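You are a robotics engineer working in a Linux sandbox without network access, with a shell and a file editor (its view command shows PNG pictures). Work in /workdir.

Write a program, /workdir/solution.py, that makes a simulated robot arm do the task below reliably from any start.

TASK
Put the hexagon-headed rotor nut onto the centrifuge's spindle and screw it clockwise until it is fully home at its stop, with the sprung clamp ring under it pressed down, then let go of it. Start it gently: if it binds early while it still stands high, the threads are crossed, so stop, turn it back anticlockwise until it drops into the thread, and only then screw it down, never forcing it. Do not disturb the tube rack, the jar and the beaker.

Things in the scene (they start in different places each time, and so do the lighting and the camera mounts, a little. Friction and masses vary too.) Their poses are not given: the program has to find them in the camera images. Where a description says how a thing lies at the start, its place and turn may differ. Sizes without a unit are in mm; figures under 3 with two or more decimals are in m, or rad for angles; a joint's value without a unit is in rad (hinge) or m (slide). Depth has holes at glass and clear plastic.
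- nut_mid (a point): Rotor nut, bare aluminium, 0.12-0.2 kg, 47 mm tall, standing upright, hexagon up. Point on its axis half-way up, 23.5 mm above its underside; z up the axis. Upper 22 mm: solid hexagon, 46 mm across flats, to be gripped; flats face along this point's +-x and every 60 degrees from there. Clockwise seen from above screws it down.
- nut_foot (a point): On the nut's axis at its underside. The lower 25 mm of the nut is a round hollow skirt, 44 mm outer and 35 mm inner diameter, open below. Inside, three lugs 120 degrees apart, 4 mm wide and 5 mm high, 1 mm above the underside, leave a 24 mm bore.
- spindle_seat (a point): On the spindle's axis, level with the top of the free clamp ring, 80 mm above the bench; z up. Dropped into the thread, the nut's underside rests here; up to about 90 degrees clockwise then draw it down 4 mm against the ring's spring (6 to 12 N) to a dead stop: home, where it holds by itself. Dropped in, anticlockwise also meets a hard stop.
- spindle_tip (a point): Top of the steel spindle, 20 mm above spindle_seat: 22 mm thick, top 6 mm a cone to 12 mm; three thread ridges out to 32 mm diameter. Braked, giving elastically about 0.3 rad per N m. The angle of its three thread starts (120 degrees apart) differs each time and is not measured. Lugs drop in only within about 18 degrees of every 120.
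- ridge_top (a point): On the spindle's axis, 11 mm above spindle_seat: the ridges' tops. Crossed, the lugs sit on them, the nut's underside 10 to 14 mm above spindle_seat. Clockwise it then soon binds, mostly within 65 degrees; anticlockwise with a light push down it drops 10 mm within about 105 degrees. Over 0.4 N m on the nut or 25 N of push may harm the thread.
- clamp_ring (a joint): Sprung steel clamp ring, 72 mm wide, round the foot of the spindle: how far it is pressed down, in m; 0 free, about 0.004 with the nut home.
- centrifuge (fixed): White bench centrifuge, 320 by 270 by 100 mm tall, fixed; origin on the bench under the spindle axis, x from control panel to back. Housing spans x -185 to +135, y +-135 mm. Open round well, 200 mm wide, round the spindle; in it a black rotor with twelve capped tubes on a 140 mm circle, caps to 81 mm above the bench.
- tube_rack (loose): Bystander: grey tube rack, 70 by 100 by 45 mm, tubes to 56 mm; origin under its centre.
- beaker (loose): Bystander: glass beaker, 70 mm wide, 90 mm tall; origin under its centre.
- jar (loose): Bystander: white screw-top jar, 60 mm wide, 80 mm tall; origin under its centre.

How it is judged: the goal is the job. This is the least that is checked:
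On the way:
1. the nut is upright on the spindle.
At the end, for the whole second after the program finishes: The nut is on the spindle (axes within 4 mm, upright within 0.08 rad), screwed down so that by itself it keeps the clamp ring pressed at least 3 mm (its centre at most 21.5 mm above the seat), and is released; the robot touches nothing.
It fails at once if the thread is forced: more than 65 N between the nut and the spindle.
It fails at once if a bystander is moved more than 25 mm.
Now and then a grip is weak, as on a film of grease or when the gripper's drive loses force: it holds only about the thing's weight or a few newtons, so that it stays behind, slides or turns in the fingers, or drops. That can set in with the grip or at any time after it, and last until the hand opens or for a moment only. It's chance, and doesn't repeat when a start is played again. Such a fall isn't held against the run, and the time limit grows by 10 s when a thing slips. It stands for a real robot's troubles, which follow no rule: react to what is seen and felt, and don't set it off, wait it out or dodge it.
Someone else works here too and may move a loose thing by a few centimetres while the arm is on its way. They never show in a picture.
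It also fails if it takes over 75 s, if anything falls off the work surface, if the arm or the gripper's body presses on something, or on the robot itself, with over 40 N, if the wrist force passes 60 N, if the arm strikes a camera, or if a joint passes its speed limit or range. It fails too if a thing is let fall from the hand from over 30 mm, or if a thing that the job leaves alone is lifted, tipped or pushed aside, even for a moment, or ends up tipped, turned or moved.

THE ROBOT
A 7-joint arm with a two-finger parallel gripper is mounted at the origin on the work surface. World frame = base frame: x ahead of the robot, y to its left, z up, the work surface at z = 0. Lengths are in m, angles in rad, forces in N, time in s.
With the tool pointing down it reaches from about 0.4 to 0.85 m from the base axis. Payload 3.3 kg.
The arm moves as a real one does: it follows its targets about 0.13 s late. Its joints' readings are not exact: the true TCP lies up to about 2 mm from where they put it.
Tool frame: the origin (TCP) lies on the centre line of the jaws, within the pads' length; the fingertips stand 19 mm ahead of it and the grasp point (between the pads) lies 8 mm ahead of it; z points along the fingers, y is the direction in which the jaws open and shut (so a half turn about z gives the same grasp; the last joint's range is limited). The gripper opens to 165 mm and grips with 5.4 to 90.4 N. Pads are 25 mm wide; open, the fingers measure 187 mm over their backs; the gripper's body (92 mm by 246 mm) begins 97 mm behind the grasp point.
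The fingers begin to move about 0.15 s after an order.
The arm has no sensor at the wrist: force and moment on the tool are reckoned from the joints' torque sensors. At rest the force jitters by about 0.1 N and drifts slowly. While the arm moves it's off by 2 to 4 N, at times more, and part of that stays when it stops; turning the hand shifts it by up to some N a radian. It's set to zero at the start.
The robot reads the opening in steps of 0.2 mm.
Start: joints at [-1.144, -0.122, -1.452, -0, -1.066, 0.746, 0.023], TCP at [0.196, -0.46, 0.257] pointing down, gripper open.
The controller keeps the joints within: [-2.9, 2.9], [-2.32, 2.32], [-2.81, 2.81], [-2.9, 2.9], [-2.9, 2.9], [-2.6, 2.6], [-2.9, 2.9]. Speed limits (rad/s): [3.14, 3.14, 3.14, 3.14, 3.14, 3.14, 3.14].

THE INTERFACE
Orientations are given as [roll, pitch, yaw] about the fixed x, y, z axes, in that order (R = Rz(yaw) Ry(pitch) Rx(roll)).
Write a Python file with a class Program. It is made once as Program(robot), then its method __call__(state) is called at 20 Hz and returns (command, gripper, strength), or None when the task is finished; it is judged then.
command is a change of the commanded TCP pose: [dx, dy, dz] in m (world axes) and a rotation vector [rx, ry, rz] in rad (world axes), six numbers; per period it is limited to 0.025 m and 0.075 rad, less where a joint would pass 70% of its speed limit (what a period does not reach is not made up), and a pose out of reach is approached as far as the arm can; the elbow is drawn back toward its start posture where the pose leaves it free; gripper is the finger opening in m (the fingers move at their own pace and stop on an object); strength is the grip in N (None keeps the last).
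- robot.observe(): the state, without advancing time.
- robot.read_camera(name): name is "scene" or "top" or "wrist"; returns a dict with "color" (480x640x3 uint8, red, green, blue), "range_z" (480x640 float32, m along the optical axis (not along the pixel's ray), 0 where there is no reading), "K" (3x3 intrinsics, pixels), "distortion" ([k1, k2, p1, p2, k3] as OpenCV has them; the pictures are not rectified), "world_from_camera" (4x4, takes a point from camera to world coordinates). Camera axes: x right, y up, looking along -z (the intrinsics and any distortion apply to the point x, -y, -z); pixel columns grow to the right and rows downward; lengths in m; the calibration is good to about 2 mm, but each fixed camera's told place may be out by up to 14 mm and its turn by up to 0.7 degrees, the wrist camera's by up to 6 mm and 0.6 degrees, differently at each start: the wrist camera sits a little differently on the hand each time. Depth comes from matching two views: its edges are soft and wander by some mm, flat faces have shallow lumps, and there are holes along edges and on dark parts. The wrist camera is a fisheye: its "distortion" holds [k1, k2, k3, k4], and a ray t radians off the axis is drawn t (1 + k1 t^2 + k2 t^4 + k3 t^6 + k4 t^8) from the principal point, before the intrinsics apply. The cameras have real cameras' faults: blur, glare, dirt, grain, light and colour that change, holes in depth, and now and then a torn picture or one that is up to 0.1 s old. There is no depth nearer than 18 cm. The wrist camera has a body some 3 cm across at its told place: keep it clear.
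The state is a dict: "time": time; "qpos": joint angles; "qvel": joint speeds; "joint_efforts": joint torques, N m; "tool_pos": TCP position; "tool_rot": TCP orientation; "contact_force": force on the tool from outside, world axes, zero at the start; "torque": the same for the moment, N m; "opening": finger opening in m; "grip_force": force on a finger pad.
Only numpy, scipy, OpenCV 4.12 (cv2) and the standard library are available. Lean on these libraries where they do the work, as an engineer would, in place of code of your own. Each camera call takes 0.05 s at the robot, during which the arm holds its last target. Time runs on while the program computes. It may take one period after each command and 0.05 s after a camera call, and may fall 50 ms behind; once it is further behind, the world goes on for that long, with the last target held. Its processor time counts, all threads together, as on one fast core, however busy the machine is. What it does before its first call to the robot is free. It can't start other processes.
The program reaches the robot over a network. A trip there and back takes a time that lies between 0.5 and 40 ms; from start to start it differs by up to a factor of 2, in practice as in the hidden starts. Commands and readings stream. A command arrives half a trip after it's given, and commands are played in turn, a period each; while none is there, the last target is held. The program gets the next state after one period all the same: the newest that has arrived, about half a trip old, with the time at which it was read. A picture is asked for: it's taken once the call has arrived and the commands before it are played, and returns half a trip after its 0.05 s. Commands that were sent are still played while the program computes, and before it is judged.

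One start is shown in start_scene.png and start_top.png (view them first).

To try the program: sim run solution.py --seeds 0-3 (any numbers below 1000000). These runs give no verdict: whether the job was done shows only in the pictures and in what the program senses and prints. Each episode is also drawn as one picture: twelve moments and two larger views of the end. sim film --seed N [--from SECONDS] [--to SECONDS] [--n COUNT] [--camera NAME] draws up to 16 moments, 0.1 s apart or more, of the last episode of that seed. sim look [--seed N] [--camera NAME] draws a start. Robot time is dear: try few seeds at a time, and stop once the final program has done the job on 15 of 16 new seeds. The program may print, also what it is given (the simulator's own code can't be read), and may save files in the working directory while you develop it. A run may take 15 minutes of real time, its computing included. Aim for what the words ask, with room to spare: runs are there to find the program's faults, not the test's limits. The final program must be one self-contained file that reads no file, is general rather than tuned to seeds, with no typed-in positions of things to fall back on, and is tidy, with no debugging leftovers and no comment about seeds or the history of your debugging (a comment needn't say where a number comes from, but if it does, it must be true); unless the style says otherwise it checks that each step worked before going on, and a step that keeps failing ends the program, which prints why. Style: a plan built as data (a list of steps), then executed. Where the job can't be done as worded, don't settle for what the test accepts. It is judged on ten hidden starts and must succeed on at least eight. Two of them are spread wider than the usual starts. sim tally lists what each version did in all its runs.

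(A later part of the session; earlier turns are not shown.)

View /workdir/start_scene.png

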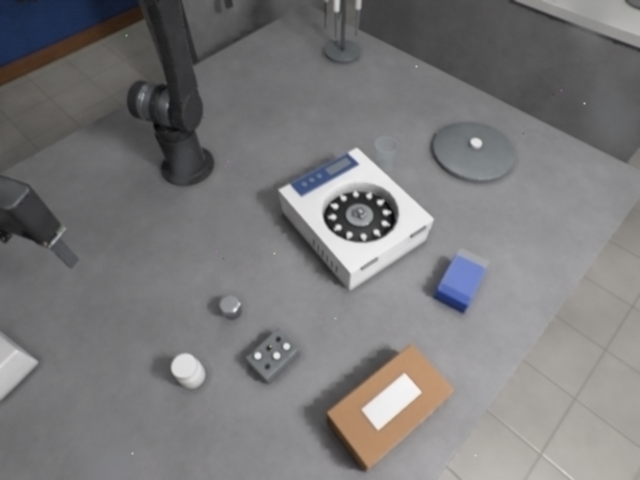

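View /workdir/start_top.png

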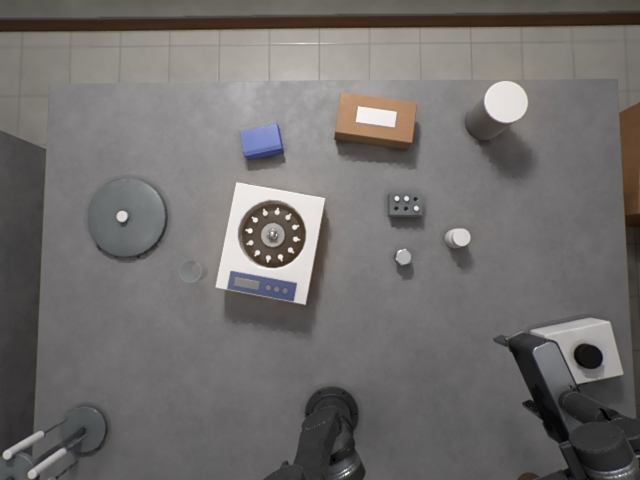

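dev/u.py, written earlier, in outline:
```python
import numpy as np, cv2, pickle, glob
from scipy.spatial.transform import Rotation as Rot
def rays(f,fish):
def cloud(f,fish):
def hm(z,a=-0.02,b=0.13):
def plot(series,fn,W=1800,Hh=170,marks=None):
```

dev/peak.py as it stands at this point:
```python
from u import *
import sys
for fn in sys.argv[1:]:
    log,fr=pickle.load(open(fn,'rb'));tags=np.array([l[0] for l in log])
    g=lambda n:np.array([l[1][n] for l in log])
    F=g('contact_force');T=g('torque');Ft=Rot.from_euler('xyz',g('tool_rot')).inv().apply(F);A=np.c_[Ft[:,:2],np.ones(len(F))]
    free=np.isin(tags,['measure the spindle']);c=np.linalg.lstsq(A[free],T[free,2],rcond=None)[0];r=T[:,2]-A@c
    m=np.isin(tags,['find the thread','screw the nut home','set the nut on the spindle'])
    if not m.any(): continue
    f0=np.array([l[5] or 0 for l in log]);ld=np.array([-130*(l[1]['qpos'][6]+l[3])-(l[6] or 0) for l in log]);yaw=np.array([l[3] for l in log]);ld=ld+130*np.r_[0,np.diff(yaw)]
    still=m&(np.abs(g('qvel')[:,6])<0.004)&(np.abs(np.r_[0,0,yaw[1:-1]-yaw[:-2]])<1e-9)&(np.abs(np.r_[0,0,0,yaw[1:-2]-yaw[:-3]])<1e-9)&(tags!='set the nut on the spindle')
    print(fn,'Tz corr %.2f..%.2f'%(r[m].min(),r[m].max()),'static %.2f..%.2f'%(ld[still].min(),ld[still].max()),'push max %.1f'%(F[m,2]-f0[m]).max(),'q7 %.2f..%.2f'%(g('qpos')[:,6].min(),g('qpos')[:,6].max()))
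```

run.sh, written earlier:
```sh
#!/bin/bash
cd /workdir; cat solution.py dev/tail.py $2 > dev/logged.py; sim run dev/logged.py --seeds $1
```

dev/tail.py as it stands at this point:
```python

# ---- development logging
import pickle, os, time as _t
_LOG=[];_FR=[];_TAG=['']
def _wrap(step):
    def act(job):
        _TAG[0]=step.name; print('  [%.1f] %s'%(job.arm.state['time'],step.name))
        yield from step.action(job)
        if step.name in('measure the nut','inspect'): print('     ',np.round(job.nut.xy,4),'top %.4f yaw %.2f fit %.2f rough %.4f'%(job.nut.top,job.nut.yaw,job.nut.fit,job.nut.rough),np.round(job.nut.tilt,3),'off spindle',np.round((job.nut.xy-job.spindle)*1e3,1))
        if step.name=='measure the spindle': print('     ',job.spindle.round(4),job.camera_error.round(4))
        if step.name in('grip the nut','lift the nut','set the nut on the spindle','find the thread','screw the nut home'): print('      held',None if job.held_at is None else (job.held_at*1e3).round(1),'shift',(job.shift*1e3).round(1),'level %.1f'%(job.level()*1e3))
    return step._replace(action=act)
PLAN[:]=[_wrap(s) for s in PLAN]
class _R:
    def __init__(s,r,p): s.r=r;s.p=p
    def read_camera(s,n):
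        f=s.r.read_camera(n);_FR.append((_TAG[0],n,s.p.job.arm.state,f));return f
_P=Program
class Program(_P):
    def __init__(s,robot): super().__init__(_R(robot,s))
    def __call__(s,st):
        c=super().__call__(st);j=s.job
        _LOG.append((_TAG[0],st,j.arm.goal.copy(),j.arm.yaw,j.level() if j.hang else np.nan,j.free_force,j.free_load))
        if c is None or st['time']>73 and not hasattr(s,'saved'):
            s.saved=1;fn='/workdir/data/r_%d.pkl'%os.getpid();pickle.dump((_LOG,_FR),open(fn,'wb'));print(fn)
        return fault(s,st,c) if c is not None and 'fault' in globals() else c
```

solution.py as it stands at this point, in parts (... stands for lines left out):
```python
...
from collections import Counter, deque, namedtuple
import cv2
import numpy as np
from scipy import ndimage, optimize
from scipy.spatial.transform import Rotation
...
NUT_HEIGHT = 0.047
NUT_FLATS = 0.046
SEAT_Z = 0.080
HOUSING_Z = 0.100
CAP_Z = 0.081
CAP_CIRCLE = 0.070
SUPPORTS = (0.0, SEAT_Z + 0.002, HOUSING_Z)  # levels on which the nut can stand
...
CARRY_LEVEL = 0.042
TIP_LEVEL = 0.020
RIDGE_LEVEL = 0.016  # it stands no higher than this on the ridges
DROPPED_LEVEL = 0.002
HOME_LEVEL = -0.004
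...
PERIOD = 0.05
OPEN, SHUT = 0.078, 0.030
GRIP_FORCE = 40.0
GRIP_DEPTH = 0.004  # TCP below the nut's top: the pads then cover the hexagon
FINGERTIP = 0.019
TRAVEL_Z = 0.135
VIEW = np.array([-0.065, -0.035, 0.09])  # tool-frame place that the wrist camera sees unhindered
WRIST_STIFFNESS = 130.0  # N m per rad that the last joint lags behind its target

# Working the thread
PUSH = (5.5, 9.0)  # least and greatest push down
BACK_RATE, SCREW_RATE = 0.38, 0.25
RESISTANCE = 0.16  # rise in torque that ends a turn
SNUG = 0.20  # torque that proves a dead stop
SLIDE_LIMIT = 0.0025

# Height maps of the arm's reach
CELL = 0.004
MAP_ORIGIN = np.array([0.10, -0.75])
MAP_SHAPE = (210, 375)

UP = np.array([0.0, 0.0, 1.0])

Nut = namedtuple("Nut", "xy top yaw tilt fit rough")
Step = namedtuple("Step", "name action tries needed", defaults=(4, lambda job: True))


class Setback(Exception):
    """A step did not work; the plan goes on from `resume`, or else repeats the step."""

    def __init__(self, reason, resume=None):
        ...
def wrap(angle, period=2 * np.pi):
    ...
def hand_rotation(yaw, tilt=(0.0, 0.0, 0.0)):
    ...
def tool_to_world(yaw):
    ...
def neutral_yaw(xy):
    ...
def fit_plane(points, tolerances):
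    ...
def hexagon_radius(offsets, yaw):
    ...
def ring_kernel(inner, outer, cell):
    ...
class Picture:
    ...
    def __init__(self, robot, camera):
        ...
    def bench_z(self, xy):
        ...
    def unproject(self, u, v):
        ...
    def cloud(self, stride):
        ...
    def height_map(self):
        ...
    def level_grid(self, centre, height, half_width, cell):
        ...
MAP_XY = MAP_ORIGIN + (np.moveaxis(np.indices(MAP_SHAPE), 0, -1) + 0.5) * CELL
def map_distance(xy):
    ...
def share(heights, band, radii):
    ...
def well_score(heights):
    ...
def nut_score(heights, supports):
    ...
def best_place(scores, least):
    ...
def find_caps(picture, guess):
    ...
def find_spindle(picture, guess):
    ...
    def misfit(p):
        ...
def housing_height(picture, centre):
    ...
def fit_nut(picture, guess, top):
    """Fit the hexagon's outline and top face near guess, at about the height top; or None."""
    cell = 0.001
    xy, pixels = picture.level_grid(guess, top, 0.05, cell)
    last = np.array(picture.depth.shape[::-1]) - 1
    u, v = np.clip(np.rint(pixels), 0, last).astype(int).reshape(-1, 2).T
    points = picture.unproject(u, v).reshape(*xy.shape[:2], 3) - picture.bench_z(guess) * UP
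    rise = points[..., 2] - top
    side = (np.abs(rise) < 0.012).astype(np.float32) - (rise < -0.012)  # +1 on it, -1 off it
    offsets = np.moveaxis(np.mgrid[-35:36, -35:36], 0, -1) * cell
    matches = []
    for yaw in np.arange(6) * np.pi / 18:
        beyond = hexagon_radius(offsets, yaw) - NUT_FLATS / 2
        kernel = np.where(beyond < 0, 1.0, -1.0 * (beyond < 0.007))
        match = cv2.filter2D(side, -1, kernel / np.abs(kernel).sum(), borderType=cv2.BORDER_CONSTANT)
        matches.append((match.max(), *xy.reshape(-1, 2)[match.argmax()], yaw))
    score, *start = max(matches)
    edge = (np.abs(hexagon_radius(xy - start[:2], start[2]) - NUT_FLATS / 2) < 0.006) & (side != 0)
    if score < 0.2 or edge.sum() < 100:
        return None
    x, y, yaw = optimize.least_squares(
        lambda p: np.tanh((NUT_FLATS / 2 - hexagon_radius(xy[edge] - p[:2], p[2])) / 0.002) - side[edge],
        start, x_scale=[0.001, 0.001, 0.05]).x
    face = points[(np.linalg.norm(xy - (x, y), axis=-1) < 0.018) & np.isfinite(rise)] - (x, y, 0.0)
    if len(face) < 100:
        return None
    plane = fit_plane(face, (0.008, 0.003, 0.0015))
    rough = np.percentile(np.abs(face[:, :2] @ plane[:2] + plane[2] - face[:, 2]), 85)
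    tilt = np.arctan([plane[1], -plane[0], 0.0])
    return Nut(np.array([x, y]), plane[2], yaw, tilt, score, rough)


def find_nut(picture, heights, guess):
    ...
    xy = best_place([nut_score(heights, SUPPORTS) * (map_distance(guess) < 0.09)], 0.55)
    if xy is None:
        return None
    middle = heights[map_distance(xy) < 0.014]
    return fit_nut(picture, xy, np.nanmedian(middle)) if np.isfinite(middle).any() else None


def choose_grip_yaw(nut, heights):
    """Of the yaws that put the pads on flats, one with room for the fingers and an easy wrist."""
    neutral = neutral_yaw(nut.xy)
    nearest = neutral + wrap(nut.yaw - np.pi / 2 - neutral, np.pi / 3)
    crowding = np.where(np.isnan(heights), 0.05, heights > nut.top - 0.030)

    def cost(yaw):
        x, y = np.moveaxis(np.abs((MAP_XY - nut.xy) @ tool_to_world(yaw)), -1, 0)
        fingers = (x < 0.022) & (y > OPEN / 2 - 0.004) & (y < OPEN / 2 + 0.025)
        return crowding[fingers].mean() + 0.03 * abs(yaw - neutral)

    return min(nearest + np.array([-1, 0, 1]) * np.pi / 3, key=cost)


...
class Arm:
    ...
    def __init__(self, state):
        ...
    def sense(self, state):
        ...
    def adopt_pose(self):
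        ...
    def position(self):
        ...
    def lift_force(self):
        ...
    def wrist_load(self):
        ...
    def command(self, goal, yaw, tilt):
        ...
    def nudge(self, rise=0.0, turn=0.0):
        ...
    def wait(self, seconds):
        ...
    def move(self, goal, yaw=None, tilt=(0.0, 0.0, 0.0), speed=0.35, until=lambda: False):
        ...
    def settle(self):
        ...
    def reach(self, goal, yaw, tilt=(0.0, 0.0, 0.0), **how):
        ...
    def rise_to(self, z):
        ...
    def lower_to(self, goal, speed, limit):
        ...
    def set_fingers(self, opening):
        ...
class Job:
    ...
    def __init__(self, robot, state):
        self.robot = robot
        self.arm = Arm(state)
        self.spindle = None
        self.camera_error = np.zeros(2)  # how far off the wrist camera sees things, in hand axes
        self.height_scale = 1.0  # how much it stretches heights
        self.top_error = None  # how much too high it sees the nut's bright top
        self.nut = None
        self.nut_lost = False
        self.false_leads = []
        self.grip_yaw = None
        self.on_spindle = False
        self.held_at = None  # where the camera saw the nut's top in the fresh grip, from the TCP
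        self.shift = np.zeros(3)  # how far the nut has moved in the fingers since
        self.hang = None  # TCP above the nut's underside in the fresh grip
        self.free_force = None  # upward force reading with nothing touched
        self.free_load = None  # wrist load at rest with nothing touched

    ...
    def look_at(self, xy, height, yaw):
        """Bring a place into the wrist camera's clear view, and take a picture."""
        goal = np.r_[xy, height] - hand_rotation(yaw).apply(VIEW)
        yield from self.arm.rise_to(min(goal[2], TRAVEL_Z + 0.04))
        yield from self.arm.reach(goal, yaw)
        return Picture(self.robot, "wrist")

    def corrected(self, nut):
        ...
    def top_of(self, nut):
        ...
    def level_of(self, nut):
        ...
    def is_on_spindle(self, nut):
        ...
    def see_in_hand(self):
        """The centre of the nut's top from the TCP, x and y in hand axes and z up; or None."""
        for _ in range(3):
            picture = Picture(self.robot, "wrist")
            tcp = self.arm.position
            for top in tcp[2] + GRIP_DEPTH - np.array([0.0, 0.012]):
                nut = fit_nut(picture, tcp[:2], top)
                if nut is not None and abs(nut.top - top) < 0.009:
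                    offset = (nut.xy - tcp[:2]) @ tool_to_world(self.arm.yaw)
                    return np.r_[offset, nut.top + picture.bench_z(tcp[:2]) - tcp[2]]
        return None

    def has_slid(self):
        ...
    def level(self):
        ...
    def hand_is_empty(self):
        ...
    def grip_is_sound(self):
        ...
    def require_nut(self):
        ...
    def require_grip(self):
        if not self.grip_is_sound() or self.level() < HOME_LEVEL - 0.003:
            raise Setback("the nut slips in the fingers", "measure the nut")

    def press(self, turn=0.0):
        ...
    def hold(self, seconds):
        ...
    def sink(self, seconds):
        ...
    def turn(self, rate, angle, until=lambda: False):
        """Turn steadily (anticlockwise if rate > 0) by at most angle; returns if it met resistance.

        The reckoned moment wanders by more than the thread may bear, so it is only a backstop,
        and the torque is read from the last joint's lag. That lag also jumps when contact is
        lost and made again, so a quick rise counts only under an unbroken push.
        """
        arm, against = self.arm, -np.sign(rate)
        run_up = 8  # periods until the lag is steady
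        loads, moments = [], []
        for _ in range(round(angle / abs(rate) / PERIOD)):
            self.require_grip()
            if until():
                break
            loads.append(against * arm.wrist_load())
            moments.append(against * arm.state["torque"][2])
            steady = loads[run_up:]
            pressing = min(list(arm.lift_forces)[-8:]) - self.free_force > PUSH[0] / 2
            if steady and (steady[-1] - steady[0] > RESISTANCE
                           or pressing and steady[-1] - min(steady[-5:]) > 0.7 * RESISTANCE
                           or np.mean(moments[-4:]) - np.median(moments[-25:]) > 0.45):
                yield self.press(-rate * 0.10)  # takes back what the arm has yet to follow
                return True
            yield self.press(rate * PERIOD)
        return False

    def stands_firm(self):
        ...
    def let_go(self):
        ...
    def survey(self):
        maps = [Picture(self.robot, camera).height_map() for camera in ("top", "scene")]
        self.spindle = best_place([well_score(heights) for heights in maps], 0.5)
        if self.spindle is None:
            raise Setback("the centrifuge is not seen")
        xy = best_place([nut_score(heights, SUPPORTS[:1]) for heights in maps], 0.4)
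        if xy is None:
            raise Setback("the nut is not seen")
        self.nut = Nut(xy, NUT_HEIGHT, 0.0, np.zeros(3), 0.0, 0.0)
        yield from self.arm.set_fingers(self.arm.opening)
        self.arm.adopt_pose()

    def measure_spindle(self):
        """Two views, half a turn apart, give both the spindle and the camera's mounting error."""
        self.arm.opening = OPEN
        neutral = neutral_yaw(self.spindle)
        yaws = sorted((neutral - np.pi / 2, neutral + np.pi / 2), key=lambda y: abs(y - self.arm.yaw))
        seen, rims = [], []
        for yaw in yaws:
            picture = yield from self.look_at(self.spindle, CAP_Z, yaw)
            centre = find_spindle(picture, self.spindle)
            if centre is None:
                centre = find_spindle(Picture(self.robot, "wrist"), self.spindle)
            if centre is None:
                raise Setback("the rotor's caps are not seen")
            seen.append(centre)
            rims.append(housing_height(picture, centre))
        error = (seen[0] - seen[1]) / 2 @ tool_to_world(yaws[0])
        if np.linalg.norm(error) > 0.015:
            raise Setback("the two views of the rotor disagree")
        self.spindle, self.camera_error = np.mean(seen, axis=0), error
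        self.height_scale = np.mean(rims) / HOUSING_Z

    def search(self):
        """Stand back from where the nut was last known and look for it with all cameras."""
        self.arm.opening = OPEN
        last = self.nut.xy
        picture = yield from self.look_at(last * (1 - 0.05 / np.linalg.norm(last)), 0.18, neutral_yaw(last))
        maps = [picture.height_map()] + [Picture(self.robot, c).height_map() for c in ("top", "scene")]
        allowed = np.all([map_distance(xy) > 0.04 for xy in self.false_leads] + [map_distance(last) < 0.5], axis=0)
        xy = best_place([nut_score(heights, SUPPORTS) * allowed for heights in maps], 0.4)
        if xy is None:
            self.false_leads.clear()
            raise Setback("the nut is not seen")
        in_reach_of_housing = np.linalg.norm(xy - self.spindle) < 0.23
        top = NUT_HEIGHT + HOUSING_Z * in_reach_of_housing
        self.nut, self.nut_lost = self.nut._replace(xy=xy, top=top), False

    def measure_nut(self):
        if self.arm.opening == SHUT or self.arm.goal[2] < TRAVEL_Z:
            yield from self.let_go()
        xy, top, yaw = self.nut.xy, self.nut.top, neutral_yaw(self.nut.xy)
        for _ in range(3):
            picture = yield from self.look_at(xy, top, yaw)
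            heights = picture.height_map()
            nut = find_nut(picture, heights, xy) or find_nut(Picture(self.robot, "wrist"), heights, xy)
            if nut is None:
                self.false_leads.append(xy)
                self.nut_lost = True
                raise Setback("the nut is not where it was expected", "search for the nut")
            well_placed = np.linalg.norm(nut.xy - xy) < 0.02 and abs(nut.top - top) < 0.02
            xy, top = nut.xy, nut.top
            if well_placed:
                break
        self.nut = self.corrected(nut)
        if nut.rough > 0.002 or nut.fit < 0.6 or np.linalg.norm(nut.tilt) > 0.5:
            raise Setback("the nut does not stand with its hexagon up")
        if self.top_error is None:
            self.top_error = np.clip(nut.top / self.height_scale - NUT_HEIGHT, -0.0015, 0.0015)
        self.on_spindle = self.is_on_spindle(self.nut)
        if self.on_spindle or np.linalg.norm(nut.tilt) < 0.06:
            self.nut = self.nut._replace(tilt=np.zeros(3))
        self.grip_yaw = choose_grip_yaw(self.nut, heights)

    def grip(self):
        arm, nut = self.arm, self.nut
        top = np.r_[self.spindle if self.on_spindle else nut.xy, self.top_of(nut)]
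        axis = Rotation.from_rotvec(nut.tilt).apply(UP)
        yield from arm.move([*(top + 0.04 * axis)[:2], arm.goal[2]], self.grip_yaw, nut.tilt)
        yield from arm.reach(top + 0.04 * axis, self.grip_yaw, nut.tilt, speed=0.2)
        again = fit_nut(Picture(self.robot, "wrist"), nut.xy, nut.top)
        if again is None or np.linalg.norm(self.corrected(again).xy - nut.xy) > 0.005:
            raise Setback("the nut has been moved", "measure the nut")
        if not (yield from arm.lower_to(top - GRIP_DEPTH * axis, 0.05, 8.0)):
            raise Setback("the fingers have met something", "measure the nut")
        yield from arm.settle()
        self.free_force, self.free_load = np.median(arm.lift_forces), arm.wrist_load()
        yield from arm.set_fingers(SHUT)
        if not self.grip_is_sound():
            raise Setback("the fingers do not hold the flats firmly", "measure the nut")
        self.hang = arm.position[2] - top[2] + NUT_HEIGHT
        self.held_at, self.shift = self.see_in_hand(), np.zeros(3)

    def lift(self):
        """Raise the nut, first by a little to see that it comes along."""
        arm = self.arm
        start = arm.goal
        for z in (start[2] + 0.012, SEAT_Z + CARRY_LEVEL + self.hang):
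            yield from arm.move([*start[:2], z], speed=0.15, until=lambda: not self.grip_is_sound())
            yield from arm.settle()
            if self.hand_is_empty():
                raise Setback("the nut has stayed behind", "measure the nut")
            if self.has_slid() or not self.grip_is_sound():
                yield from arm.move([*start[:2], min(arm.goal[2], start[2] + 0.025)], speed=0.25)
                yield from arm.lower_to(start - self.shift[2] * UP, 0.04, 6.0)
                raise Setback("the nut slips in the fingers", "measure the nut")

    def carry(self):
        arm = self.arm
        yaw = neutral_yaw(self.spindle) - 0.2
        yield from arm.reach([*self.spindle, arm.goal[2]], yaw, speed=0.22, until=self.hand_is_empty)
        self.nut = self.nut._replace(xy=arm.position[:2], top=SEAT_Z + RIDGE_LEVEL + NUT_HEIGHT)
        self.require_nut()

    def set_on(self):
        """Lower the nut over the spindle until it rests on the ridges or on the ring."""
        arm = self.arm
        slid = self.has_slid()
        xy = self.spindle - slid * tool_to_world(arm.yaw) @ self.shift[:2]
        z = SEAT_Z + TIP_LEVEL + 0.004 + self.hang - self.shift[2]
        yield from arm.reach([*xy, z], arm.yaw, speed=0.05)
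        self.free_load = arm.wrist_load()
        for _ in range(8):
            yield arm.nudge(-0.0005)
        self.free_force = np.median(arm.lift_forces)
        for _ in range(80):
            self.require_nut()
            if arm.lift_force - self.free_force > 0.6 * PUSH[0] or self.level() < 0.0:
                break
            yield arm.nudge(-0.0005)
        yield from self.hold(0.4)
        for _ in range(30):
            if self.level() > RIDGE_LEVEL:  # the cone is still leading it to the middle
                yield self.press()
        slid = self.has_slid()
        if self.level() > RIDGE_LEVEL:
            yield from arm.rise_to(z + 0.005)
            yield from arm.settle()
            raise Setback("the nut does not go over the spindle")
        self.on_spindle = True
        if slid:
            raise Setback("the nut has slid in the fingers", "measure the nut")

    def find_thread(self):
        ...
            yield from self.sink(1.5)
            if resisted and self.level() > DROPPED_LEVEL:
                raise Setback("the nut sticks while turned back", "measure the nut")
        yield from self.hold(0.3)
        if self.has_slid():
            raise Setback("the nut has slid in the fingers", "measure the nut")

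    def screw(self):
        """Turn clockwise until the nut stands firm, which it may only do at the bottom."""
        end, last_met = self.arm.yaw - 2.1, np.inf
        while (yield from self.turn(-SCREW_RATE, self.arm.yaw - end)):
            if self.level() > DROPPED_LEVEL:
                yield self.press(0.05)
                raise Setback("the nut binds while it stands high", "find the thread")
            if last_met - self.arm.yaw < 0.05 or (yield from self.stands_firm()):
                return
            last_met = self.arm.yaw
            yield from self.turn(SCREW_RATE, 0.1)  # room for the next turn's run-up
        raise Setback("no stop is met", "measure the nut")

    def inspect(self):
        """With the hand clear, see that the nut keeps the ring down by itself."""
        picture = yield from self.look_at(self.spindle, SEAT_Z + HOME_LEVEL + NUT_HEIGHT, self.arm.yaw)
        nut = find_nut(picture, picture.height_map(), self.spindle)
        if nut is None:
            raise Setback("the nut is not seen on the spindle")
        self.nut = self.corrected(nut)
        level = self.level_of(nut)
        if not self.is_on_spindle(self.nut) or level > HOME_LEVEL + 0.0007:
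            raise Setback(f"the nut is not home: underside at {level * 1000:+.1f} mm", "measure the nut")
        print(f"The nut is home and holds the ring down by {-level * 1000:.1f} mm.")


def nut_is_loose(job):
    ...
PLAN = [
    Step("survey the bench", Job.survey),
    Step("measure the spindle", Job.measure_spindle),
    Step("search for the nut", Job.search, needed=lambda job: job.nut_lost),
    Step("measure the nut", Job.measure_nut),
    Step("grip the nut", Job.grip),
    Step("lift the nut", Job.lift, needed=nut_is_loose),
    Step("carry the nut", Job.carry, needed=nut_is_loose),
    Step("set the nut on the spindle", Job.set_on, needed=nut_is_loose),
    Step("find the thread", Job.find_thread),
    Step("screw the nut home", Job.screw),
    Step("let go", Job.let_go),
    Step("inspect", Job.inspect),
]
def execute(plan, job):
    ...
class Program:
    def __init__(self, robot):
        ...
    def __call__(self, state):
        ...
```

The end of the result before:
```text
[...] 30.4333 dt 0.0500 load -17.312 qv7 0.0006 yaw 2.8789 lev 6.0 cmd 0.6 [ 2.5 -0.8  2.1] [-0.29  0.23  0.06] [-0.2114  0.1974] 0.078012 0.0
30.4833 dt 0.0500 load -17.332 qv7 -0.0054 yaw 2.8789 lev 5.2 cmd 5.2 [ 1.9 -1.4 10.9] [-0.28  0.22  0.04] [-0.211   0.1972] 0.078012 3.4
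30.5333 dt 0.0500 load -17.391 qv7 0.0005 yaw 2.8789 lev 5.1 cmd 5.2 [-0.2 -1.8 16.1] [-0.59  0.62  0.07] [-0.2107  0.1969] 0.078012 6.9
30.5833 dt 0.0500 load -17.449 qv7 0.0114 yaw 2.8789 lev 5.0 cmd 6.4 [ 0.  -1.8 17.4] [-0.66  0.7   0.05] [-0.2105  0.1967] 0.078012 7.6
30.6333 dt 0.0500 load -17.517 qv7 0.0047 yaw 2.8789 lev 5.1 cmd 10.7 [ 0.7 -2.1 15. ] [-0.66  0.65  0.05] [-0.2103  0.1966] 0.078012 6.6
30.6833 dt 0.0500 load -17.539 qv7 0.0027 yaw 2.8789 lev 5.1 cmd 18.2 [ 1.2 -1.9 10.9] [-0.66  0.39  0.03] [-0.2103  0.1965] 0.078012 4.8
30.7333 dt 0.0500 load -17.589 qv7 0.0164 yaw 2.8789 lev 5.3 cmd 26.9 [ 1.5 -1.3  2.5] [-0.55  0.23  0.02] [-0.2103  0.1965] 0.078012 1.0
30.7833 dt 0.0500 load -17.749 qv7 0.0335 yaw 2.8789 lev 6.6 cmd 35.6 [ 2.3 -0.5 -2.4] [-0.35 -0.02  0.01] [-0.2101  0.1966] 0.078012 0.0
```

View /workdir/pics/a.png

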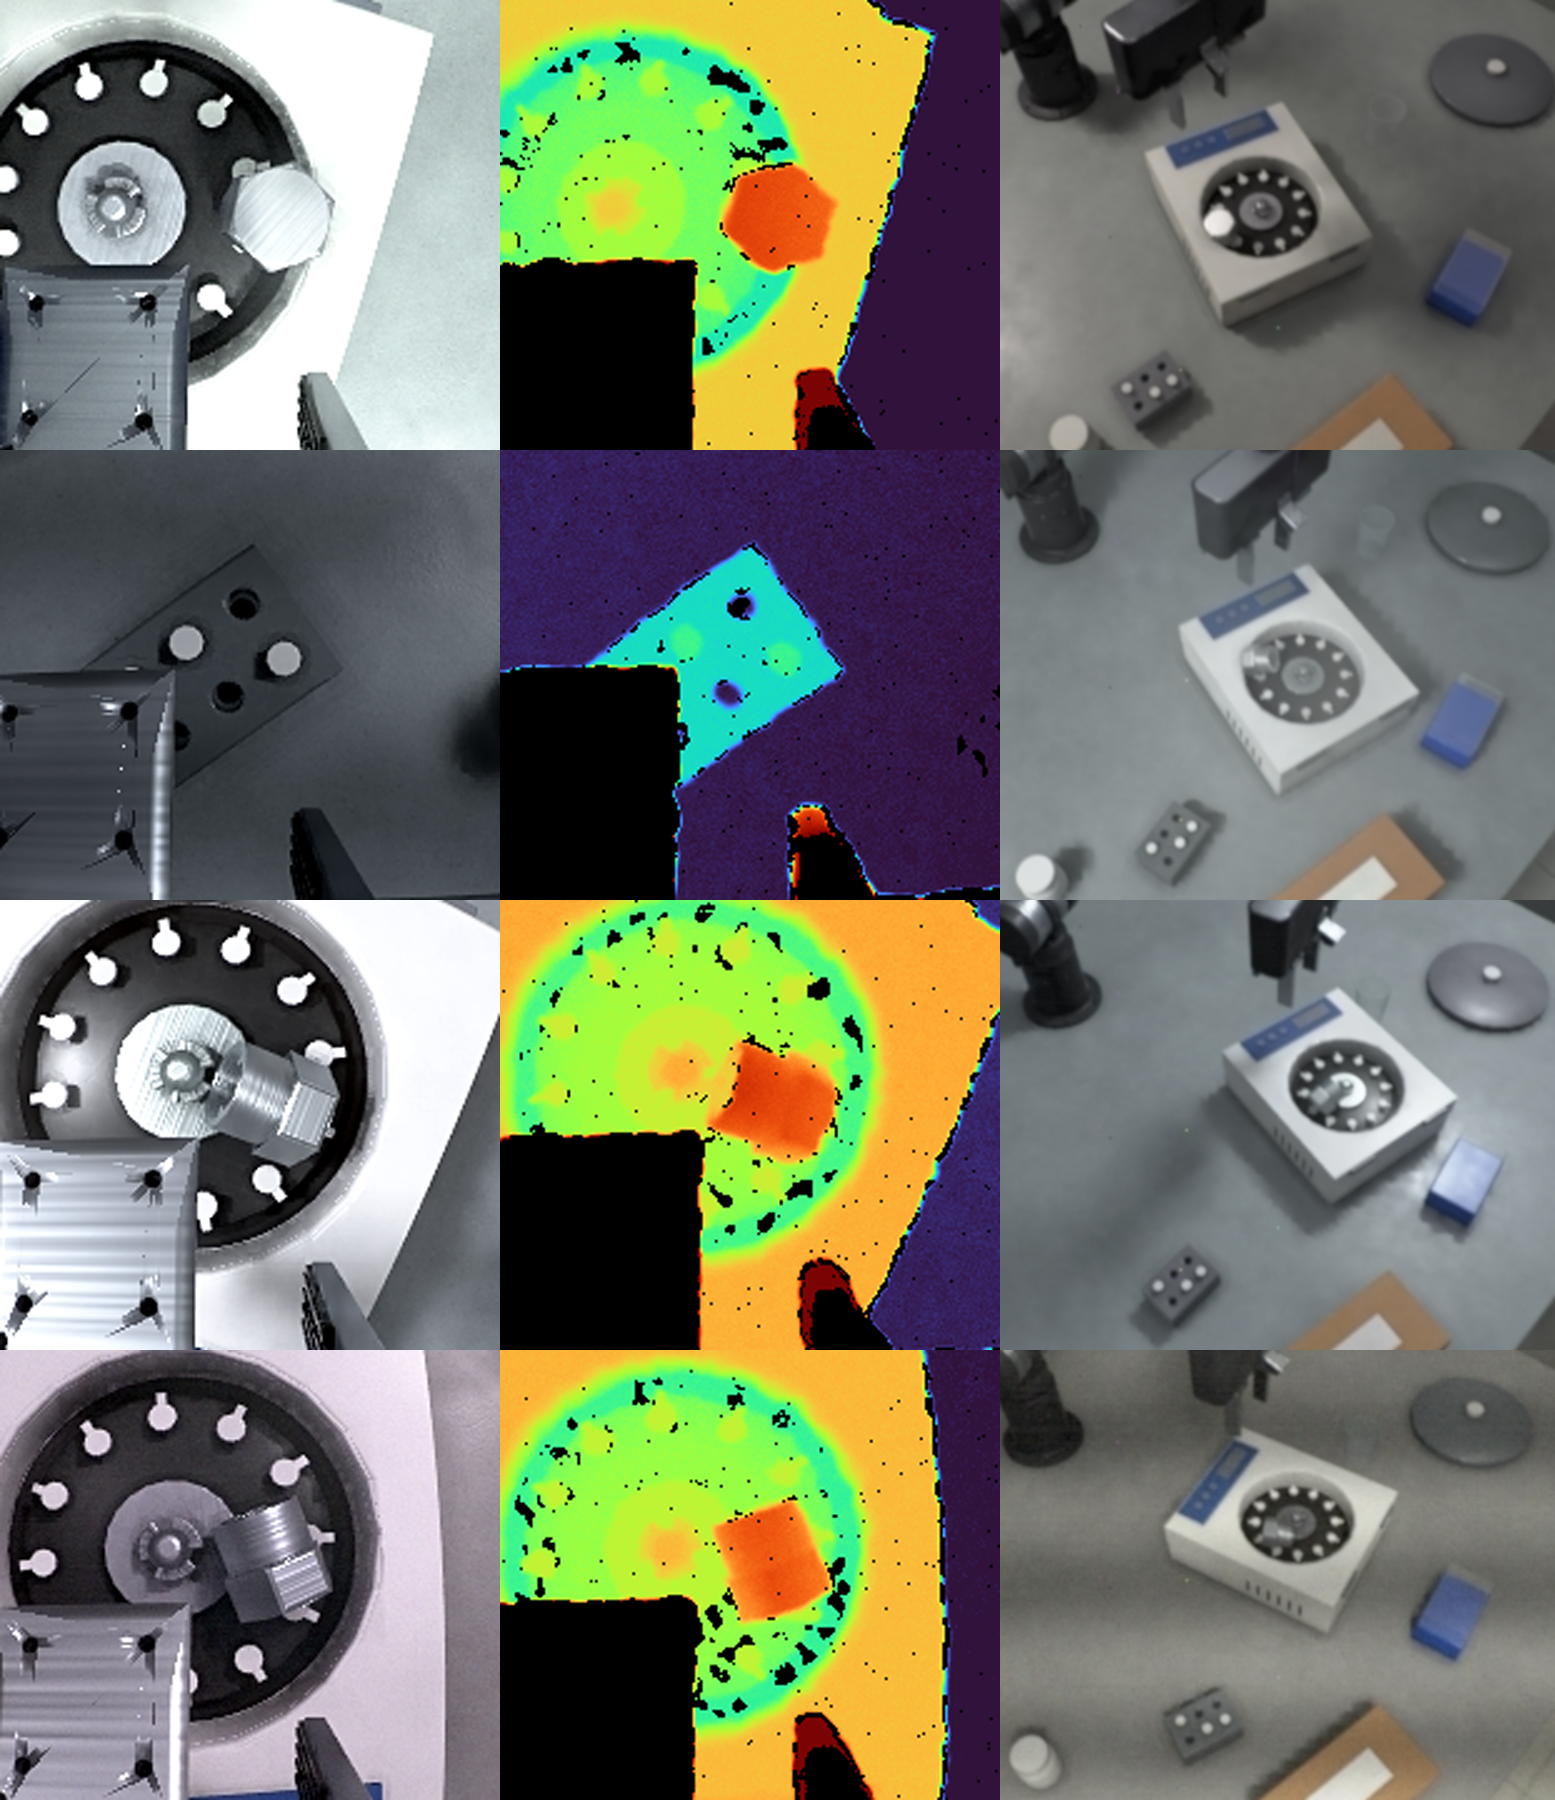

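```bash
cd /workdir; python3 - <<'E'
s=open('solution.py').read()
def rep(a,b,n=1):
    global s
    assert s.count(a)==n,(a,s.count(a)); s=s.replace(a,b)
def between(a,b,new):
    global s
    i=s.index(a);j=s.index(b,i);s=s[:i]+new+s[j:]
rep('''WRIST_STIFFNESS =''','''ASIDE = np.array([-0.015, -0.020, 0.0])  # change of view after a look has failed
WRIST_STIFFNESS =''')
rep('''Nut = namedtuple("Nut", "xy top yaw tilt fit rough")''','''Nut = namedtuple("Nut", "xy top yaw tilt well_formed", defaults=(0.0, np.zeros(3), False))''')
rep('''    tilt = np.arctan([plane[1], -plane[0], 0.0])
    return Nut(np.array([x, y]), plane[2], yaw, tilt, score, rough)
''','''    beyond = hexagon_radius(xy - (x, y), yaw) - NUT_FLATS / 2
    inside, outside = side[beyond < -0.002], side[(beyond > 0.003) & (beyond < 0.009)]
    well_formed = (rough < 0.002 and np.mean(inside > 0) > 0.5 and np.mean(inside < 0) < 0.05
                   and np.mean(outside < 0) > 0.4 and np.mean(outside > 0) < 0.15)
    return Nut(np.array([x, y]), plane[2], yaw, np.arctan([plane[1], -plane[0], 0.0]), well_formed)
''')
between("def choose_grip_yaw","# ------",'''def choose_grip(nut, heights):
    """Yaw and depth of a grip on two flats that leaves the fingers room and the wrist at ease."""
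    neutral = neutral_yaw(nut.xy)
    nearest = neutral + wrap(nut.yaw - np.pi / 2 - neutral, np.pi / 3)
    offsets = MAP_XY - nut.xy
    below_top = nut.top + offsets @ np.tan([-nut.tilt[1], nut.tilt[0]]) - heights
    below_top[heights > nut.top + 0.06] = np.nan  # the hand itself
    grips = []
    for yaw in nearest + np.arange(-2, 3) * np.pi / 3:
        x, y = np.moveaxis(np.abs(offsets @ tool_to_world(yaw)), -1, 0)
        room = below_top[(x < 0.020) & (y > OPEN / 2 - 0.003) & (y < OPEN / 2 + 0.020)]
        least = np.percentile(np.nan_to_num(room, nan=NUT_HEIGHT), 5)
        depth = min(GRIP_DEPTH, least - FINGERTIP - 0.003)
        cost = 300 * (GRIP_DEPTH - depth) + np.isnan(room).mean() + abs(yaw - neutral)
        if abs(yaw - neutral) < 1.8:
            grips.append((cost, yaw, depth))
    return min(grips)[1:]


''')
rep('''        self.grip_yaw = None
''','''        self.failed_looks = 0
        self.grip_yaw = None
        self.grip_depth = GRIP_DEPTH
''')
rep("hand_rotation(yaw).apply(VIEW)","hand_rotation(yaw).apply(VIEW + self.failed_looks % 2 * ASIDE)")
rep("tcp[2] + GRIP_DEPTH - np.array","tcp[2] + self.grip_depth - np.array")
rep('''        self.nut = Nut(xy, NUT_HEIGHT, 0.0, np.zeros(3), 0.0, 0.0)
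        yield from self.arm.set_fingers(self.arm.opening)
''','''        self.nut = Nut(xy, NUT_HEIGHT)
        yield from self.arm.settle()
''')
rep('''            if centre is None:
                raise Setback("the rotor's''','''            if centre is None:
                self.failed_looks += 1
                raise Setback("the rotor's''')
between("    def search(","    def carry(",'''    def search(self):
        """Stand back from where the nut was last known and look for it with all cameras."""
        self.arm.opening = OPEN
        last = self.nut.xy
        radius = np.linalg.norm(last)
        back = last / radius * max(radius - 0.05, 0.45)
        pictures = [(yield from self.look_at(back, 0.18, neutral_yaw(last))),
                    Picture(self.robot, "top"), Picture(self.robot, "scene")]
        likely = np.exp(-map_distance(last))
        for xy in self.false_leads:
            likely[map_distance(xy) < 0.06] = 0.0
        xy = best_place([nut_score(p.height_map(), SUPPORTS) * likely for p in pictures], 0.5)
        if xy is None:
            self.false_leads.clear()
            raise Setback("no upright nut is seen")
        over_housing = np.linalg.norm(xy - self.spindle) < 0.23
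        self.nut, self.nut_lost = Nut(xy, NUT_HEIGHT + HOUSING_Z * over_housing), False

    def measure_nut(self):
        if self.arm.opening == SHUT or self.arm.goal[2] < TRAVEL_Z:
            yield from self.let_go()
        xy, top, yaw = self.nut.xy, self.nut.top, neutral_yaw(self.nut.xy)
        for _ in range(3):
            picture = yield from self.look_at(xy, top, yaw)
            heights = picture.height_map()
            nut = find_nut(picture, heights, xy)
            if nut is None or not nut.well_formed:
                self.failed_looks += 1
            if nut is not None:
                centred = np.linalg.norm(nut.xy - xy) < 0.02 and abs(nut.top - top) < 0.02
                xy, top = nut.xy, nut.top
                if centred and nut.well_formed:
                    break
        if nut is None or not nut.well_formed or np.linalg.norm(nut.tilt) > 0.5:
            self.false_leads.append(xy)
            self.nut_lost = True
            raise Setback("no nut stands there with its hexagon up", "search for the nut")
        if self.top_error is None:
            self.top_error = np.clip(nut.top / self.height_scale - NUT_HEIGHT, -0.0015, 0.0015)
        self.on_spindle = self.is_on_spindle(self.corrected(nut))
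        if self.on_spindle or np.linalg.norm(nut.tilt) < 0.06:
            nut = nut._replace(tilt=np.zeros(3))
        self.nut = self.corrected(nut)
        self.grip_yaw, self.grip_depth = choose_grip(nut, heights)
        if self.grip_depth + FINGERTIP < 0.010:
            raise Setback("there is no room for the fingers round the nut")

    def grip(self):
        arm, nut = self.arm, self.nut
        top = np.r_[self.spindle if self.on_spindle else nut.xy, self.top_of(nut)]
        axis = Rotation.from_rotvec(nut.tilt).apply(UP)
        above = top + 0.04 * axis
        yield from arm.move([*above[:2], arm.goal[2]], self.grip_yaw, nut.tilt)
        yield from arm.reach(above, self.grip_yaw, nut.tilt, speed=0.2)
        again = fit_nut(Picture(self.robot, "wrist"), nut.xy, nut.top)
        if again is None or np.linalg.norm(self.corrected(again).xy - nut.xy) > 0.006:
            raise Setback("the nut has been moved", "measure the nut")
        if not (yield from arm.lower_to(top - self.grip_depth * axis, 0.05, 8.0)):
            raise Setback("the fingers have met something", "measure the nut")
        yield from arm.settle()
        self.free_force, self.free_load = np.median(arm.lift_forces), arm.wrist_load()
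        yield from arm.set_fingers(SHUT)
        if not self.grip_is_sound():
            raise Setback("the fingers do not hold the flats firmly", "measure the nut")
        self.hang = arm.position[2] - top[2] + NUT_HEIGHT
        self.held_at, self.shift = self.see_in_hand(), np.zeros(3)
        if self.held_at is not None and abs(self.held_at[0] - self.camera_error[0]) > 0.008:
            raise Setback("the nut is held off centre", "measure the nut")

    def lift(self):
        """Raise the nut, first by a little to see that it comes along; put it back if it slips."""
        arm = self.arm
        start, lean = arm.goal, arm.tilt
        for z, tilt in ((start[2] + 0.012, lean), (SEAT_Z + CARRY_LEVEL + self.hang, np.zeros(3))):
            yield from arm.move([*start[:2], z], tilt=tilt, speed=0.15,
                                until=lambda: not self.grip_is_sound())
            yield from arm.settle()
            if self.hand_is_empty():
                raise Setback("the nut has stayed behind", "measure the nut")
            if self.has_slid() or not self.grip_is_sound():
                near = min(arm.goal[2], start[2] + 0.025)
                yield from arm.move([*start[:2], near], tilt=lean, speed=0.25)
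                yield from arm.lower_to(start - self.shift[2] * UP, 0.04, 6.0)
                raise Setback("the nut slips in the fingers", "measure the nut")

''')
rep('''        yield from arm.reach([*xy, z], arm.yaw, speed=0.05)
''','''        yield from arm.lower_to([*xy, z], 0.05, 6.0)
        yield from arm.settle()
''')
rep('''        self.nut = self.nut._replace(xy=arm.position[:2], top=SEAT_Z + RIDGE_LEVEL + NUT_HEIGHT)''','''        self.nut = Nut(arm.position[:2], SEAT_Z + RIDGE_LEVEL + NUT_HEIGHT)''')
between("    def screw(","    def inspect",'''    def screw(self):
        """Turn clockwise until the nut stands firm, which it may only do at the bottom."""
        arm = self.arm
        end, last_met = arm.yaw - 2.1, np.inf
        if self.level() < HOME_LEVEL + 0.0007:
            yield from self.turn(SCREW_RATE, RUN_UP)
        while (yield from self.turn(-SCREW_RATE, arm.yaw - end)):
            if self.level() > DROPPED_LEVEL:
                yield self.press(0.05)
                raise Setback("the nut binds while it stands high", "find the thread")
            if last_met - arm.yaw < 0.05 or (yield from self.stands_firm()):
                return
            last_met = arm.yaw
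            yield from self.turn(SCREW_RATE, RUN_UP)
        raise Setback("no stop is met", "measure the nut")

''')
rep('''RESISTANCE = 0.16''','''RUN_UP = 0.12  # free angle that a turn needs before it can feel a stop
RESISTANCE = 0.16''')
rep('''        run_up = 8  # periods until the lag is steady
''','')
rep("steady = loads[run_up:]","steady = loads[8:]  # the lag takes this long to build up")
rep('''        if nut is None:
            raise Setback("the nut is not seen on the spindle")''','''        if nut is None or not nut.well_formed:
            self.failed_looks += 1
            raise Setback("the nut is not seen on the spindle")''')
open('solution.py','w').write(s)
t=open('dev/tail.py').read()
t=t.replace("'top %.4f yaw %.2f fit %.2f rough %.4f'%(job.nut.top,job.nut.yaw,job.nut.fit,job.nut.rough)","'top %.4f yaw %.2f depth %.4f dyaw %.2f'%(job.nut.top,job.nut.yaw,job.grip_depth,job.grip_yaw-neutral_yaw(job.nut.xy))")
open('dev/tail.py','w').write(t)
E
cat > dev/v11.py <<'E'
from u import *
import sys; sys.path.insert(0,'/workdir')
import solution as S
class R:
    def __init__(s,f): s.f=f
    def read_camera(s,n): return s.f
for fn in sys.argv[1:]:
    log,fr=pickle.load(open(fn,'rb'))
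    for tag,n,st,f in fr:
        if tag in('measure the nut','inspect'):
            p=S.Picture(R(f),n);H=p.height_map();g=(st['tool_pos']+Rot.from_euler('xyz',st['tool_rot']).apply(S.VIEW))[:2]
            nut=S.find_nut(p,H,g);print(fn,'%.1f'%st['time'],nut and (nut.xy,round(nut.top,4),nut.tilt,bool(nut.well_formed),np.round(np.array(S.choose_grip(nut,H))-[S.neutral_yaw(nut.xy),0],4)))
E
python3 dev/v11.py data/r_*
```

```text
data/r_20286.pkl 12.3 (array([ 0.574 , -0.4184]), np.float64(0.0474), array([-0.0055, -0.0107,  0.    ]), True, array([-0.0813,  0.004 ]))
data/r_20286.pkl 13.8 (array([ 0.5737, -0.4199]), np.float64(0.0473), array([-0.0143, -0.0014,  0.    ]), True, array([-0.0729,  0.004 ]))
data/r_20286.pkl 26.2 (array([0.6104, 0.1393]), np.float64(0.121), array([0.2221, 0.0125, 0.    ]), False, array([0.6688, 0.0031]))
data/r_20286.pkl 26.9 (array([0.6099, 0.1386]), np.float64(0.1205), array([ 0.2016, -0.0274,  0.    ]), False, array([0.6613, 0.004 ]))
data/r_20286.pkl 27.8 (array([0.6097, 0.139 ]), np.float64(0.1208), array([ 0.2104, -0.0259,  0.    ]), False, array([0.7286, 0.004 ]))
data/r_20286.pkl 28.4 (array([0.6094, 0.1389]), np.float64(0.1207), array([ 0.2183, -0.0265,  0.    ]), False, array([0.6965, 0.004 ]))
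data/r_20286.pkl 29.1 (array([0.6097, 0.1391]), np.float64(0.1206), array([ 0.2111, -0.0369,  0.    ]), False, array([0.6857, 0.004 ]))
data/r_20287.pkl 11.0 (array([ 0.4051, -0.2492]), np.float64(0.0476), array([ 0.0024, -0.0048,  0.    ]), True, array([-0.2788,  0.004 ]))
data/r_20287.pkl 23.3 (array([ 0.6694, -0.288 ]), np.float64(0.0455), array([-0.0126, -0.0012,  0.    ]), False, array([-1.2062, -0.0223]))
data/r_20287.pkl 24.1 (array([ 0.6693, -0.2889]), np.float64(0.0454), array([-0.0083,  0.0074,  0.    ]), False, array([ 0.9052, -0.0229]))
data/r_20287.pkl 25.0 (array([ 0.6698, -0.2893]), np.float64(0.0453), array([-0.0082, -0.0004,  0.    ]), False, array([-1.1818, -0.0223]))
data/r_20287.pkl 25.7 (array([ 0.6702, -0.2894]), np.float64(0.0453), array([0.0041, 0.0063, 0.    ]), False, array([ 0.9061, -0.0226]))
data/r_20287.pkl 26.3 (array([ 0.6701, -0.2898]), np.float64(0.0454), array([-0.0068,  0.0113,  0.    ]), False, array([ 0.9494, -0.023 ]))
data/r_20288.pkl 10.6 (array([ 0.5181, -0.2025]), np.float64(0.0476), array([-0.0075, -0.001 ,  0.    ]), True, array([-0.1963,  0.004 ]))
data/r_20288.pkl 17.8 (array([ 0.5179, -0.2025]), np.float64(0.0478), array([-0.0026, -0.0005,  0.    ]), True, array([-0.211,  0.004]))
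data/r_20288.pkl 27.6 (array([ 0.5266, -0.0333]), np.float64(0.128), array([ 0.1958, -0.0293,  0.    ]), True, array([-0.1996, -0.0045]))
data/r_20288.pkl 32.1 (array([ 0.5273, -0.0335]), np.float64(0.1279), array([ 0.2031, -0.0157,  0.    ]), True, array([-1.3062, -0.0007]))
data/r_20288.pkl 36.5 (array([ 0.5271, -0.0332]), np.float64(0.1279), array([ 0.2012, -0.0191,  0.    ]), True, array([-0.2282, -0.0046]))
data/r_20288.pkl 40.8 (array([ 0.5268, -0.0332]), np.float64(0.1279), array([ 0.2078, -0.0087,  0.    ]), True, array([-1.2886, -0.001 ]))
data/r_20290.pkl 11.0 (array([ 0.5598, -0.1975]), np.float64(0.0475), array([ 0.0019, -0.007 ,  0.    ]), True, array([0.4452, 0.004 ]))
data/r_20290.pkl 22.6 (array([0.5624, 0.1036]), np.float64(0.1192), array([ 0.0041, -0.0242,  0.    ]), False, array([-1.2708,  0.004 ]))
data/r_20290.pkl 23.4 (array([0.5621, 0.1031]), np.float64(0.1193), array([0.0363, 0.0204, 0.    ]), False, array([0.8385, 0.004 ]))
data/r_20290.pkl 24.1 (array([0.5624, 0.103 ]), np.float64(0.1193), array([0.0527, 0.0105, 0.    ]), False, array([0.9254, 0.004 ]))
data/r_20290.pkl 24.8 (array([0.5625, 0.1031]), np.float64(0.1193), array([ 0.0187, -0.0053,  0.    ]), False, array([-1.2058,  0.004 ]))
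data/r_20290.pkl 25.4 (array([0.5624, 0.1034]), np.float64(0.1194), array([0.0413, 0.0052, 0.    ]), False, array([0.8977, 0.004 ]))
```

```bash
cd /workdir; cat > dev/f_drop.py <<'E'

_F={}
def fault(s,st,c):
    j=s.job
    if 'done' in _F or j.hang is None: return c
    if 'k' not in _F: _F['k']=int(np.argmin([np.linalg.norm(j.spindle-p) for p in ((0.5429,0.0518),(0.6265,0.0736),(0.6145,0.1911),(0.5629,0.1542))]))
    k=_F['k'];d=np.linalg.norm(st['tool_pos'][:2]-j.spindle)
    go=[_TAG[0]=='carry the nut' and d<0.14,_TAG[0]=='set the nut on the spindle' and j.level()<0.026,_TAG[0]=='carry the nut' and d<0.40,_TAG[0]=='screw the nut home' and j.level()<-0.0037][k]
    if 't' not in _F and go: _F['t']=st['time'];print('   FAULT',k,'at distance %.3f'%d)
    if 't' in _F:
        if st['time']<_F['t']+0.15: return c[0],0.052,c[2]
        _F['done']=1
    return c
E
mkdir -p data/old; mv data/r_* data/old; dev/run.sh 11-14 dev/f_drop.py; python3 dev/peak.py data/r_*
```

```text
seed 11: ran (50.59 s, 0.33 s of it while the program computed)
  peaks (forces smoothed over 0.04 s; joint_speed as a share of its limit): {'wrist_N': 7.23, 'joint_speed': 0.44}
  printed:
      [0.0] survey the bench
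      [0.6] measure the spindle
          [0.5429 0.0518] [ 0.0057 -0.0027]
      [7.9] measure the nut
          [ 0.5246 -0.2023] top 0.0477 yaw -0.06 depth 0.0040 dyaw -0.21 [0. 0. 0.] off spindle [ -18.4 -254.1]
      [10.4] grip the nut
          held [ 4.3 -6.9 -0.2] shift [0. 0. 0.] level -80.0
      [14.2] lift the nut
          held [ 4.3 -6.9 -0.2] shift [ 0.7 -0.   0.1] level 42.2
      [16.6] carry the nut
       FAULT 0 at distance 0.130
    18.0 s, carry the nut: the nut has fallen from the fingers
      [18.1] search for the nut
      [19.5] measure the nut
          [ 0.5307 -0.0301] top 0.1284 yaw 0.24 depth -0.0063 dyaw -1.27 [ 0.356 -0.047  0.   ] off spindle [-12.2 -81.8]
      [20.5] grip the nut
          held [  2.7  -8.2 -11. ] shift [0. 0. 0.] level 0.5
      [25.2] lift the nut
          held [  2.7  -8.2 -11. ] shift [-3.8  0.  -0.8] level 42.0
      [27.0] carry the nut
      [28.8] set the nut on the spindle
          held [  2.7  -8.2 -11. ] shift [0.7 0.  2.1] level 11.0
      [31.8] find the thread
    34.0 s, find the thread: the nut has slid in the fingers
      [34.2] measure the nut
          [0.544  0.0519] top 0.1279 yaw 0.56 depth 0.0040 dyaw -0.06 [0. 0. 0.] off spindle [1.1 0.1]
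      [36.4] grip the nut
          held [ 2.7 -5.2  0. ] shift [0. 0. 0.] level 0.0
      [40.1] find the thread
          held [ 2.7 -5.2  0. ] shift [ 0.7 -0.  -0. ] level -1.7
      [40.6] screw the nut home
          held [ 2.7 -5.2  0. ] shift [ 0.7 -0.  -0. ] level -4.1
      [46.9] let go
      [48.1] inspect
    The nut is home and holds the ring down by 3.8 mm.
          [0.5431 0.0521] top 0.1241 yaw 0.35 depth 0.0040 dyaw -0.06 [-0.001  0.009  0.   ] off spindle [0.1 0.3]
    /workdir/data/r_26839.pkl
seed 12: ran (50.13 s, 0.15 s of it while the program computed)
  peaks (forces smoothed over 0.04 s; joint_speed as a share of its limit): {'wrist_N': 15.32, 'joint_speed': 0.44}
  printed:
      [0.0] survey the bench
      [0.6] measure the spindle
          [0.6265 0.0736] [-0.0007  0.0013]
      [8.2] measure the nut
          [ 0.4035 -0.2503] top 0.0477 yaw 0.72 depth 0.0040 dyaw -0.29 [0. 0. 0.] off spindle [-223.  -323.8]
      [10.8] grip the nut
          held [-1.3 -2.6  6.3] shift [0. 0. 0.] level -80.0
      [14.5] lift the nut
          held [-1.3 -2.6  6.3] shift [ 2.4 -0.  -0.1] level 42.3
      [16.8] carry the nut
      [19.5] set the nut on the spindle
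       FAULT 1 at distance 0.001
    22.9 s, set the nut on the spindle: the nut has slid in the fingers
      [23.0] measure the nut
          [0.6261 0.0733] top 0.1379 yaw 0.44 depth 0.0040 dyaw -0.20 [0. 0. 0.] off spindle [-0.4 -0.3]
      [24.9] grip the nut
          held [-1.7 -0.9  6.4] shift [0. 0. 0.] level 10.0
      [28.5] find the thread
    28.6 s, find the thread: the nut slips in the fingers
      [28.7] measure the nut
          [0.6264 0.0733] top 0.1379 yaw 0.43 depth 0.0040 dyaw -0.21 [0. 0. 0.] off spindle [-0.1 -0.3]
      [30.8] grip the nut
          held [-0.9 -3.7  6.1] shift [0. 0. 0.] level 10.0
      [34.3] find the thread
          held [-0.9 -3.7  6.1] shift [-0.6  0.   0.1] level -1.6
      [38.8] screw the nut home
          held [-0.9 -3.7  6.1] shift [-0.6  0.   0.1] level -3.9
      [46.2] let go
      [47.5] inspect
    The nut is home and holds the ring down by 3.9 mm.
          [0.6268 0.074 ] top 0.1240 yaw 0.10 depth 0.0040 dyaw -0.21 [ 0.01  -0.003  0.   ] off spindle [0.3 0.4]
    /workdir/data/r_26842.pkl
seed 13: stopped at 42.91 s: the program stopped with an error, or used up its computing time (42.91 s, 0.92 s of it while the program computed)
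  peaks (forces smoothed over 0.04 s; joint_speed as a share of its limit): {'wrist_N': 4.13, 'joint_speed': 0.44}; upsets: ['nut was moved 32 mm at 10.2 s']
  printed:
    Traceback (most recent call last):
      File "/workdir/dev/logged.py", line 877, in __call__
        s.saved=1;fn='/workdir/data/r_%d.pkl'%os.getpid();pickle.dump((_LOG,_FR),open(fn,'wb'));print(fn)
                                                          ~~~~~~~~~~~^^^^^^^^^^^^^^^^^^^^^^^^^^
    OSError: [Errno 27] File too large
      [0.0] survey the bench
      [0.6] measure the spindle
          [0.6145 0.1911] [ 0.0002 -0.0033]
      [8.6] measure the nut
          [ 0.5756 -0.4165] top 0.0473 yaw 0.89 depth 0.0040 dyaw -0.06 [0. 0. 0.] off spindle [ -38.9 -607.6]
      [13.6] grip the nut
          held [ 0.  -7.4  6.8] shift [0. 0. 0.] level -80.0
      [17.5] lift the nut
          held [ 0.  -7.4  6.8] shift [-0.6  0.   0. ] level 41.9
      [19.8] carry the nut
       FAULT 2 at distance 0.394
    21.6 s, carry the nut: the nut has fallen from the fingers
      [21.7] search for the nut
      [23.1] measure the nut
    27.9 s, measure the nut: no nut stands there with its hexagon up
      [28.0] search for the nut
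      [29.4] measure the nut
    32.6 s, measure the nut: no nut stands there with its hexagon up
      [32.7] search for the nut
    34.0 s, search for the nut: no upright nut is seen
      [34.5] search for the nut
      [35.0] measure the nut
    38.2 s, measure the nut: no nut stands there with its hexagon up
      [38.3] search for the nut
      [39.7] measure the nut
    42.8 s, measure the nut: no nut stands there with its hexagon up
    Giving up: 'measure the nut' has failed 4 times.
seed 14: ran (45.46 s, 0.18 s of it while the program computed)
  peaks (forces smoothed over 0.04 s; joint_speed as a share of its limit): {'wrist_N': 8.76, 'joint_speed': 0.44}
  printed:
      [0.0] survey the bench
      [0.6] measure the spindle
          [0.5629 0.1542] [ 0.0031 -0.0004]
      [8.4] measure the nut
          [ 0.5626 -0.1983] top 0.0474 yaw 0.60 depth 0.0040 dyaw 0.42 [0. 0. 0.] off spindle [-3.000e-01 -3.526e+02]
      [11.0] grip the nut
          held [ 1.6 -4.3  4.3] shift [0. 0. 0.] level -80.0
      [14.9] lift the nut
          held [ 1.6 -4.3  4.3] shift [-0.  -0.   0.1] level 42.2
      [17.2] carry the nut
      [19.8] set the nut on the spindle
          held [ 1.6 -4.3  4.3] shift [-0.2  0.   0.2] level 10.0
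      [22.9] find the thread
          held [ 1.6 -4.3  4.3] shift [ 0.1 -0.   0.1] level -1.5
      [26.5] screw the nut home
       FAULT 3 at distance 0.000
    31.4 s, screw the nut home: the nut slips in the fingers
      [31.4] measure the nut
          [0.5627 0.1541] top 0.1234 yaw 0.32 depth 0.0040 dyaw -0.47 [0. 0. 0.] off spindle [-0.3 -0.1]
      [34.1] grip the nut
          held [ 2.1 -5.3  4.5] shift [0. 0. 0.] level -3.9
      [38.1] find the thread
          held [ 2.1 -5.3  4.5] shift [-0.  0. -0.] level -4.1
      [38.5] screw the nut home
          held [ 2.1 -5.3  4.5] shift [-0.  0. -0.] level -4.1
      [41.8] let go
      [43.0] inspect
    The nut is home and holds the ring down by 3.9 mm.
          [0.5631 0.1545] top 0.1234 yaw 0.03 depth 0.0040 dyaw -0.47 [ 0.007 -0.003  0.   ] off spindle [0.2 0.2]
    /workdir/data/r_26841.pkl
seed 11 drawn, picture: /workdir/pics/film_24_11.png
seed 12 drawn, picture: /workdir/pics/film_24_12.png
seed 13 drawn, picture: /workdir/pics/film_24_13.png
seed 14 drawn, picture: /workdir/pics/film_24_14.png
4 run
data/r_26839.pkl Tz corr -0.03..0.16 static -0.03..0.61 push max 7.2 q7 -1.68..1.71
data/r_26841.pkl Tz corr -0.05..0.11 static -0.06..0.57 push max 10.5 q7 -1.67..1.70
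data/r_26842.pkl Tz corr -0.13..0.43 static -0.07..0.26 push max 13.5 q7 -1.66..1.69
Traceback (most recent call last):
  File "/workdir/dev/peak.py", line 4, in <module>
    log,fr=pickle.load(open(fn,'rb'));tags=np.array([l[0] for l in log])
           ~~~~~~~~~~~^^^^^^^^^^^^^^^
_pickle.UnpicklingError: pickle data was truncated
```

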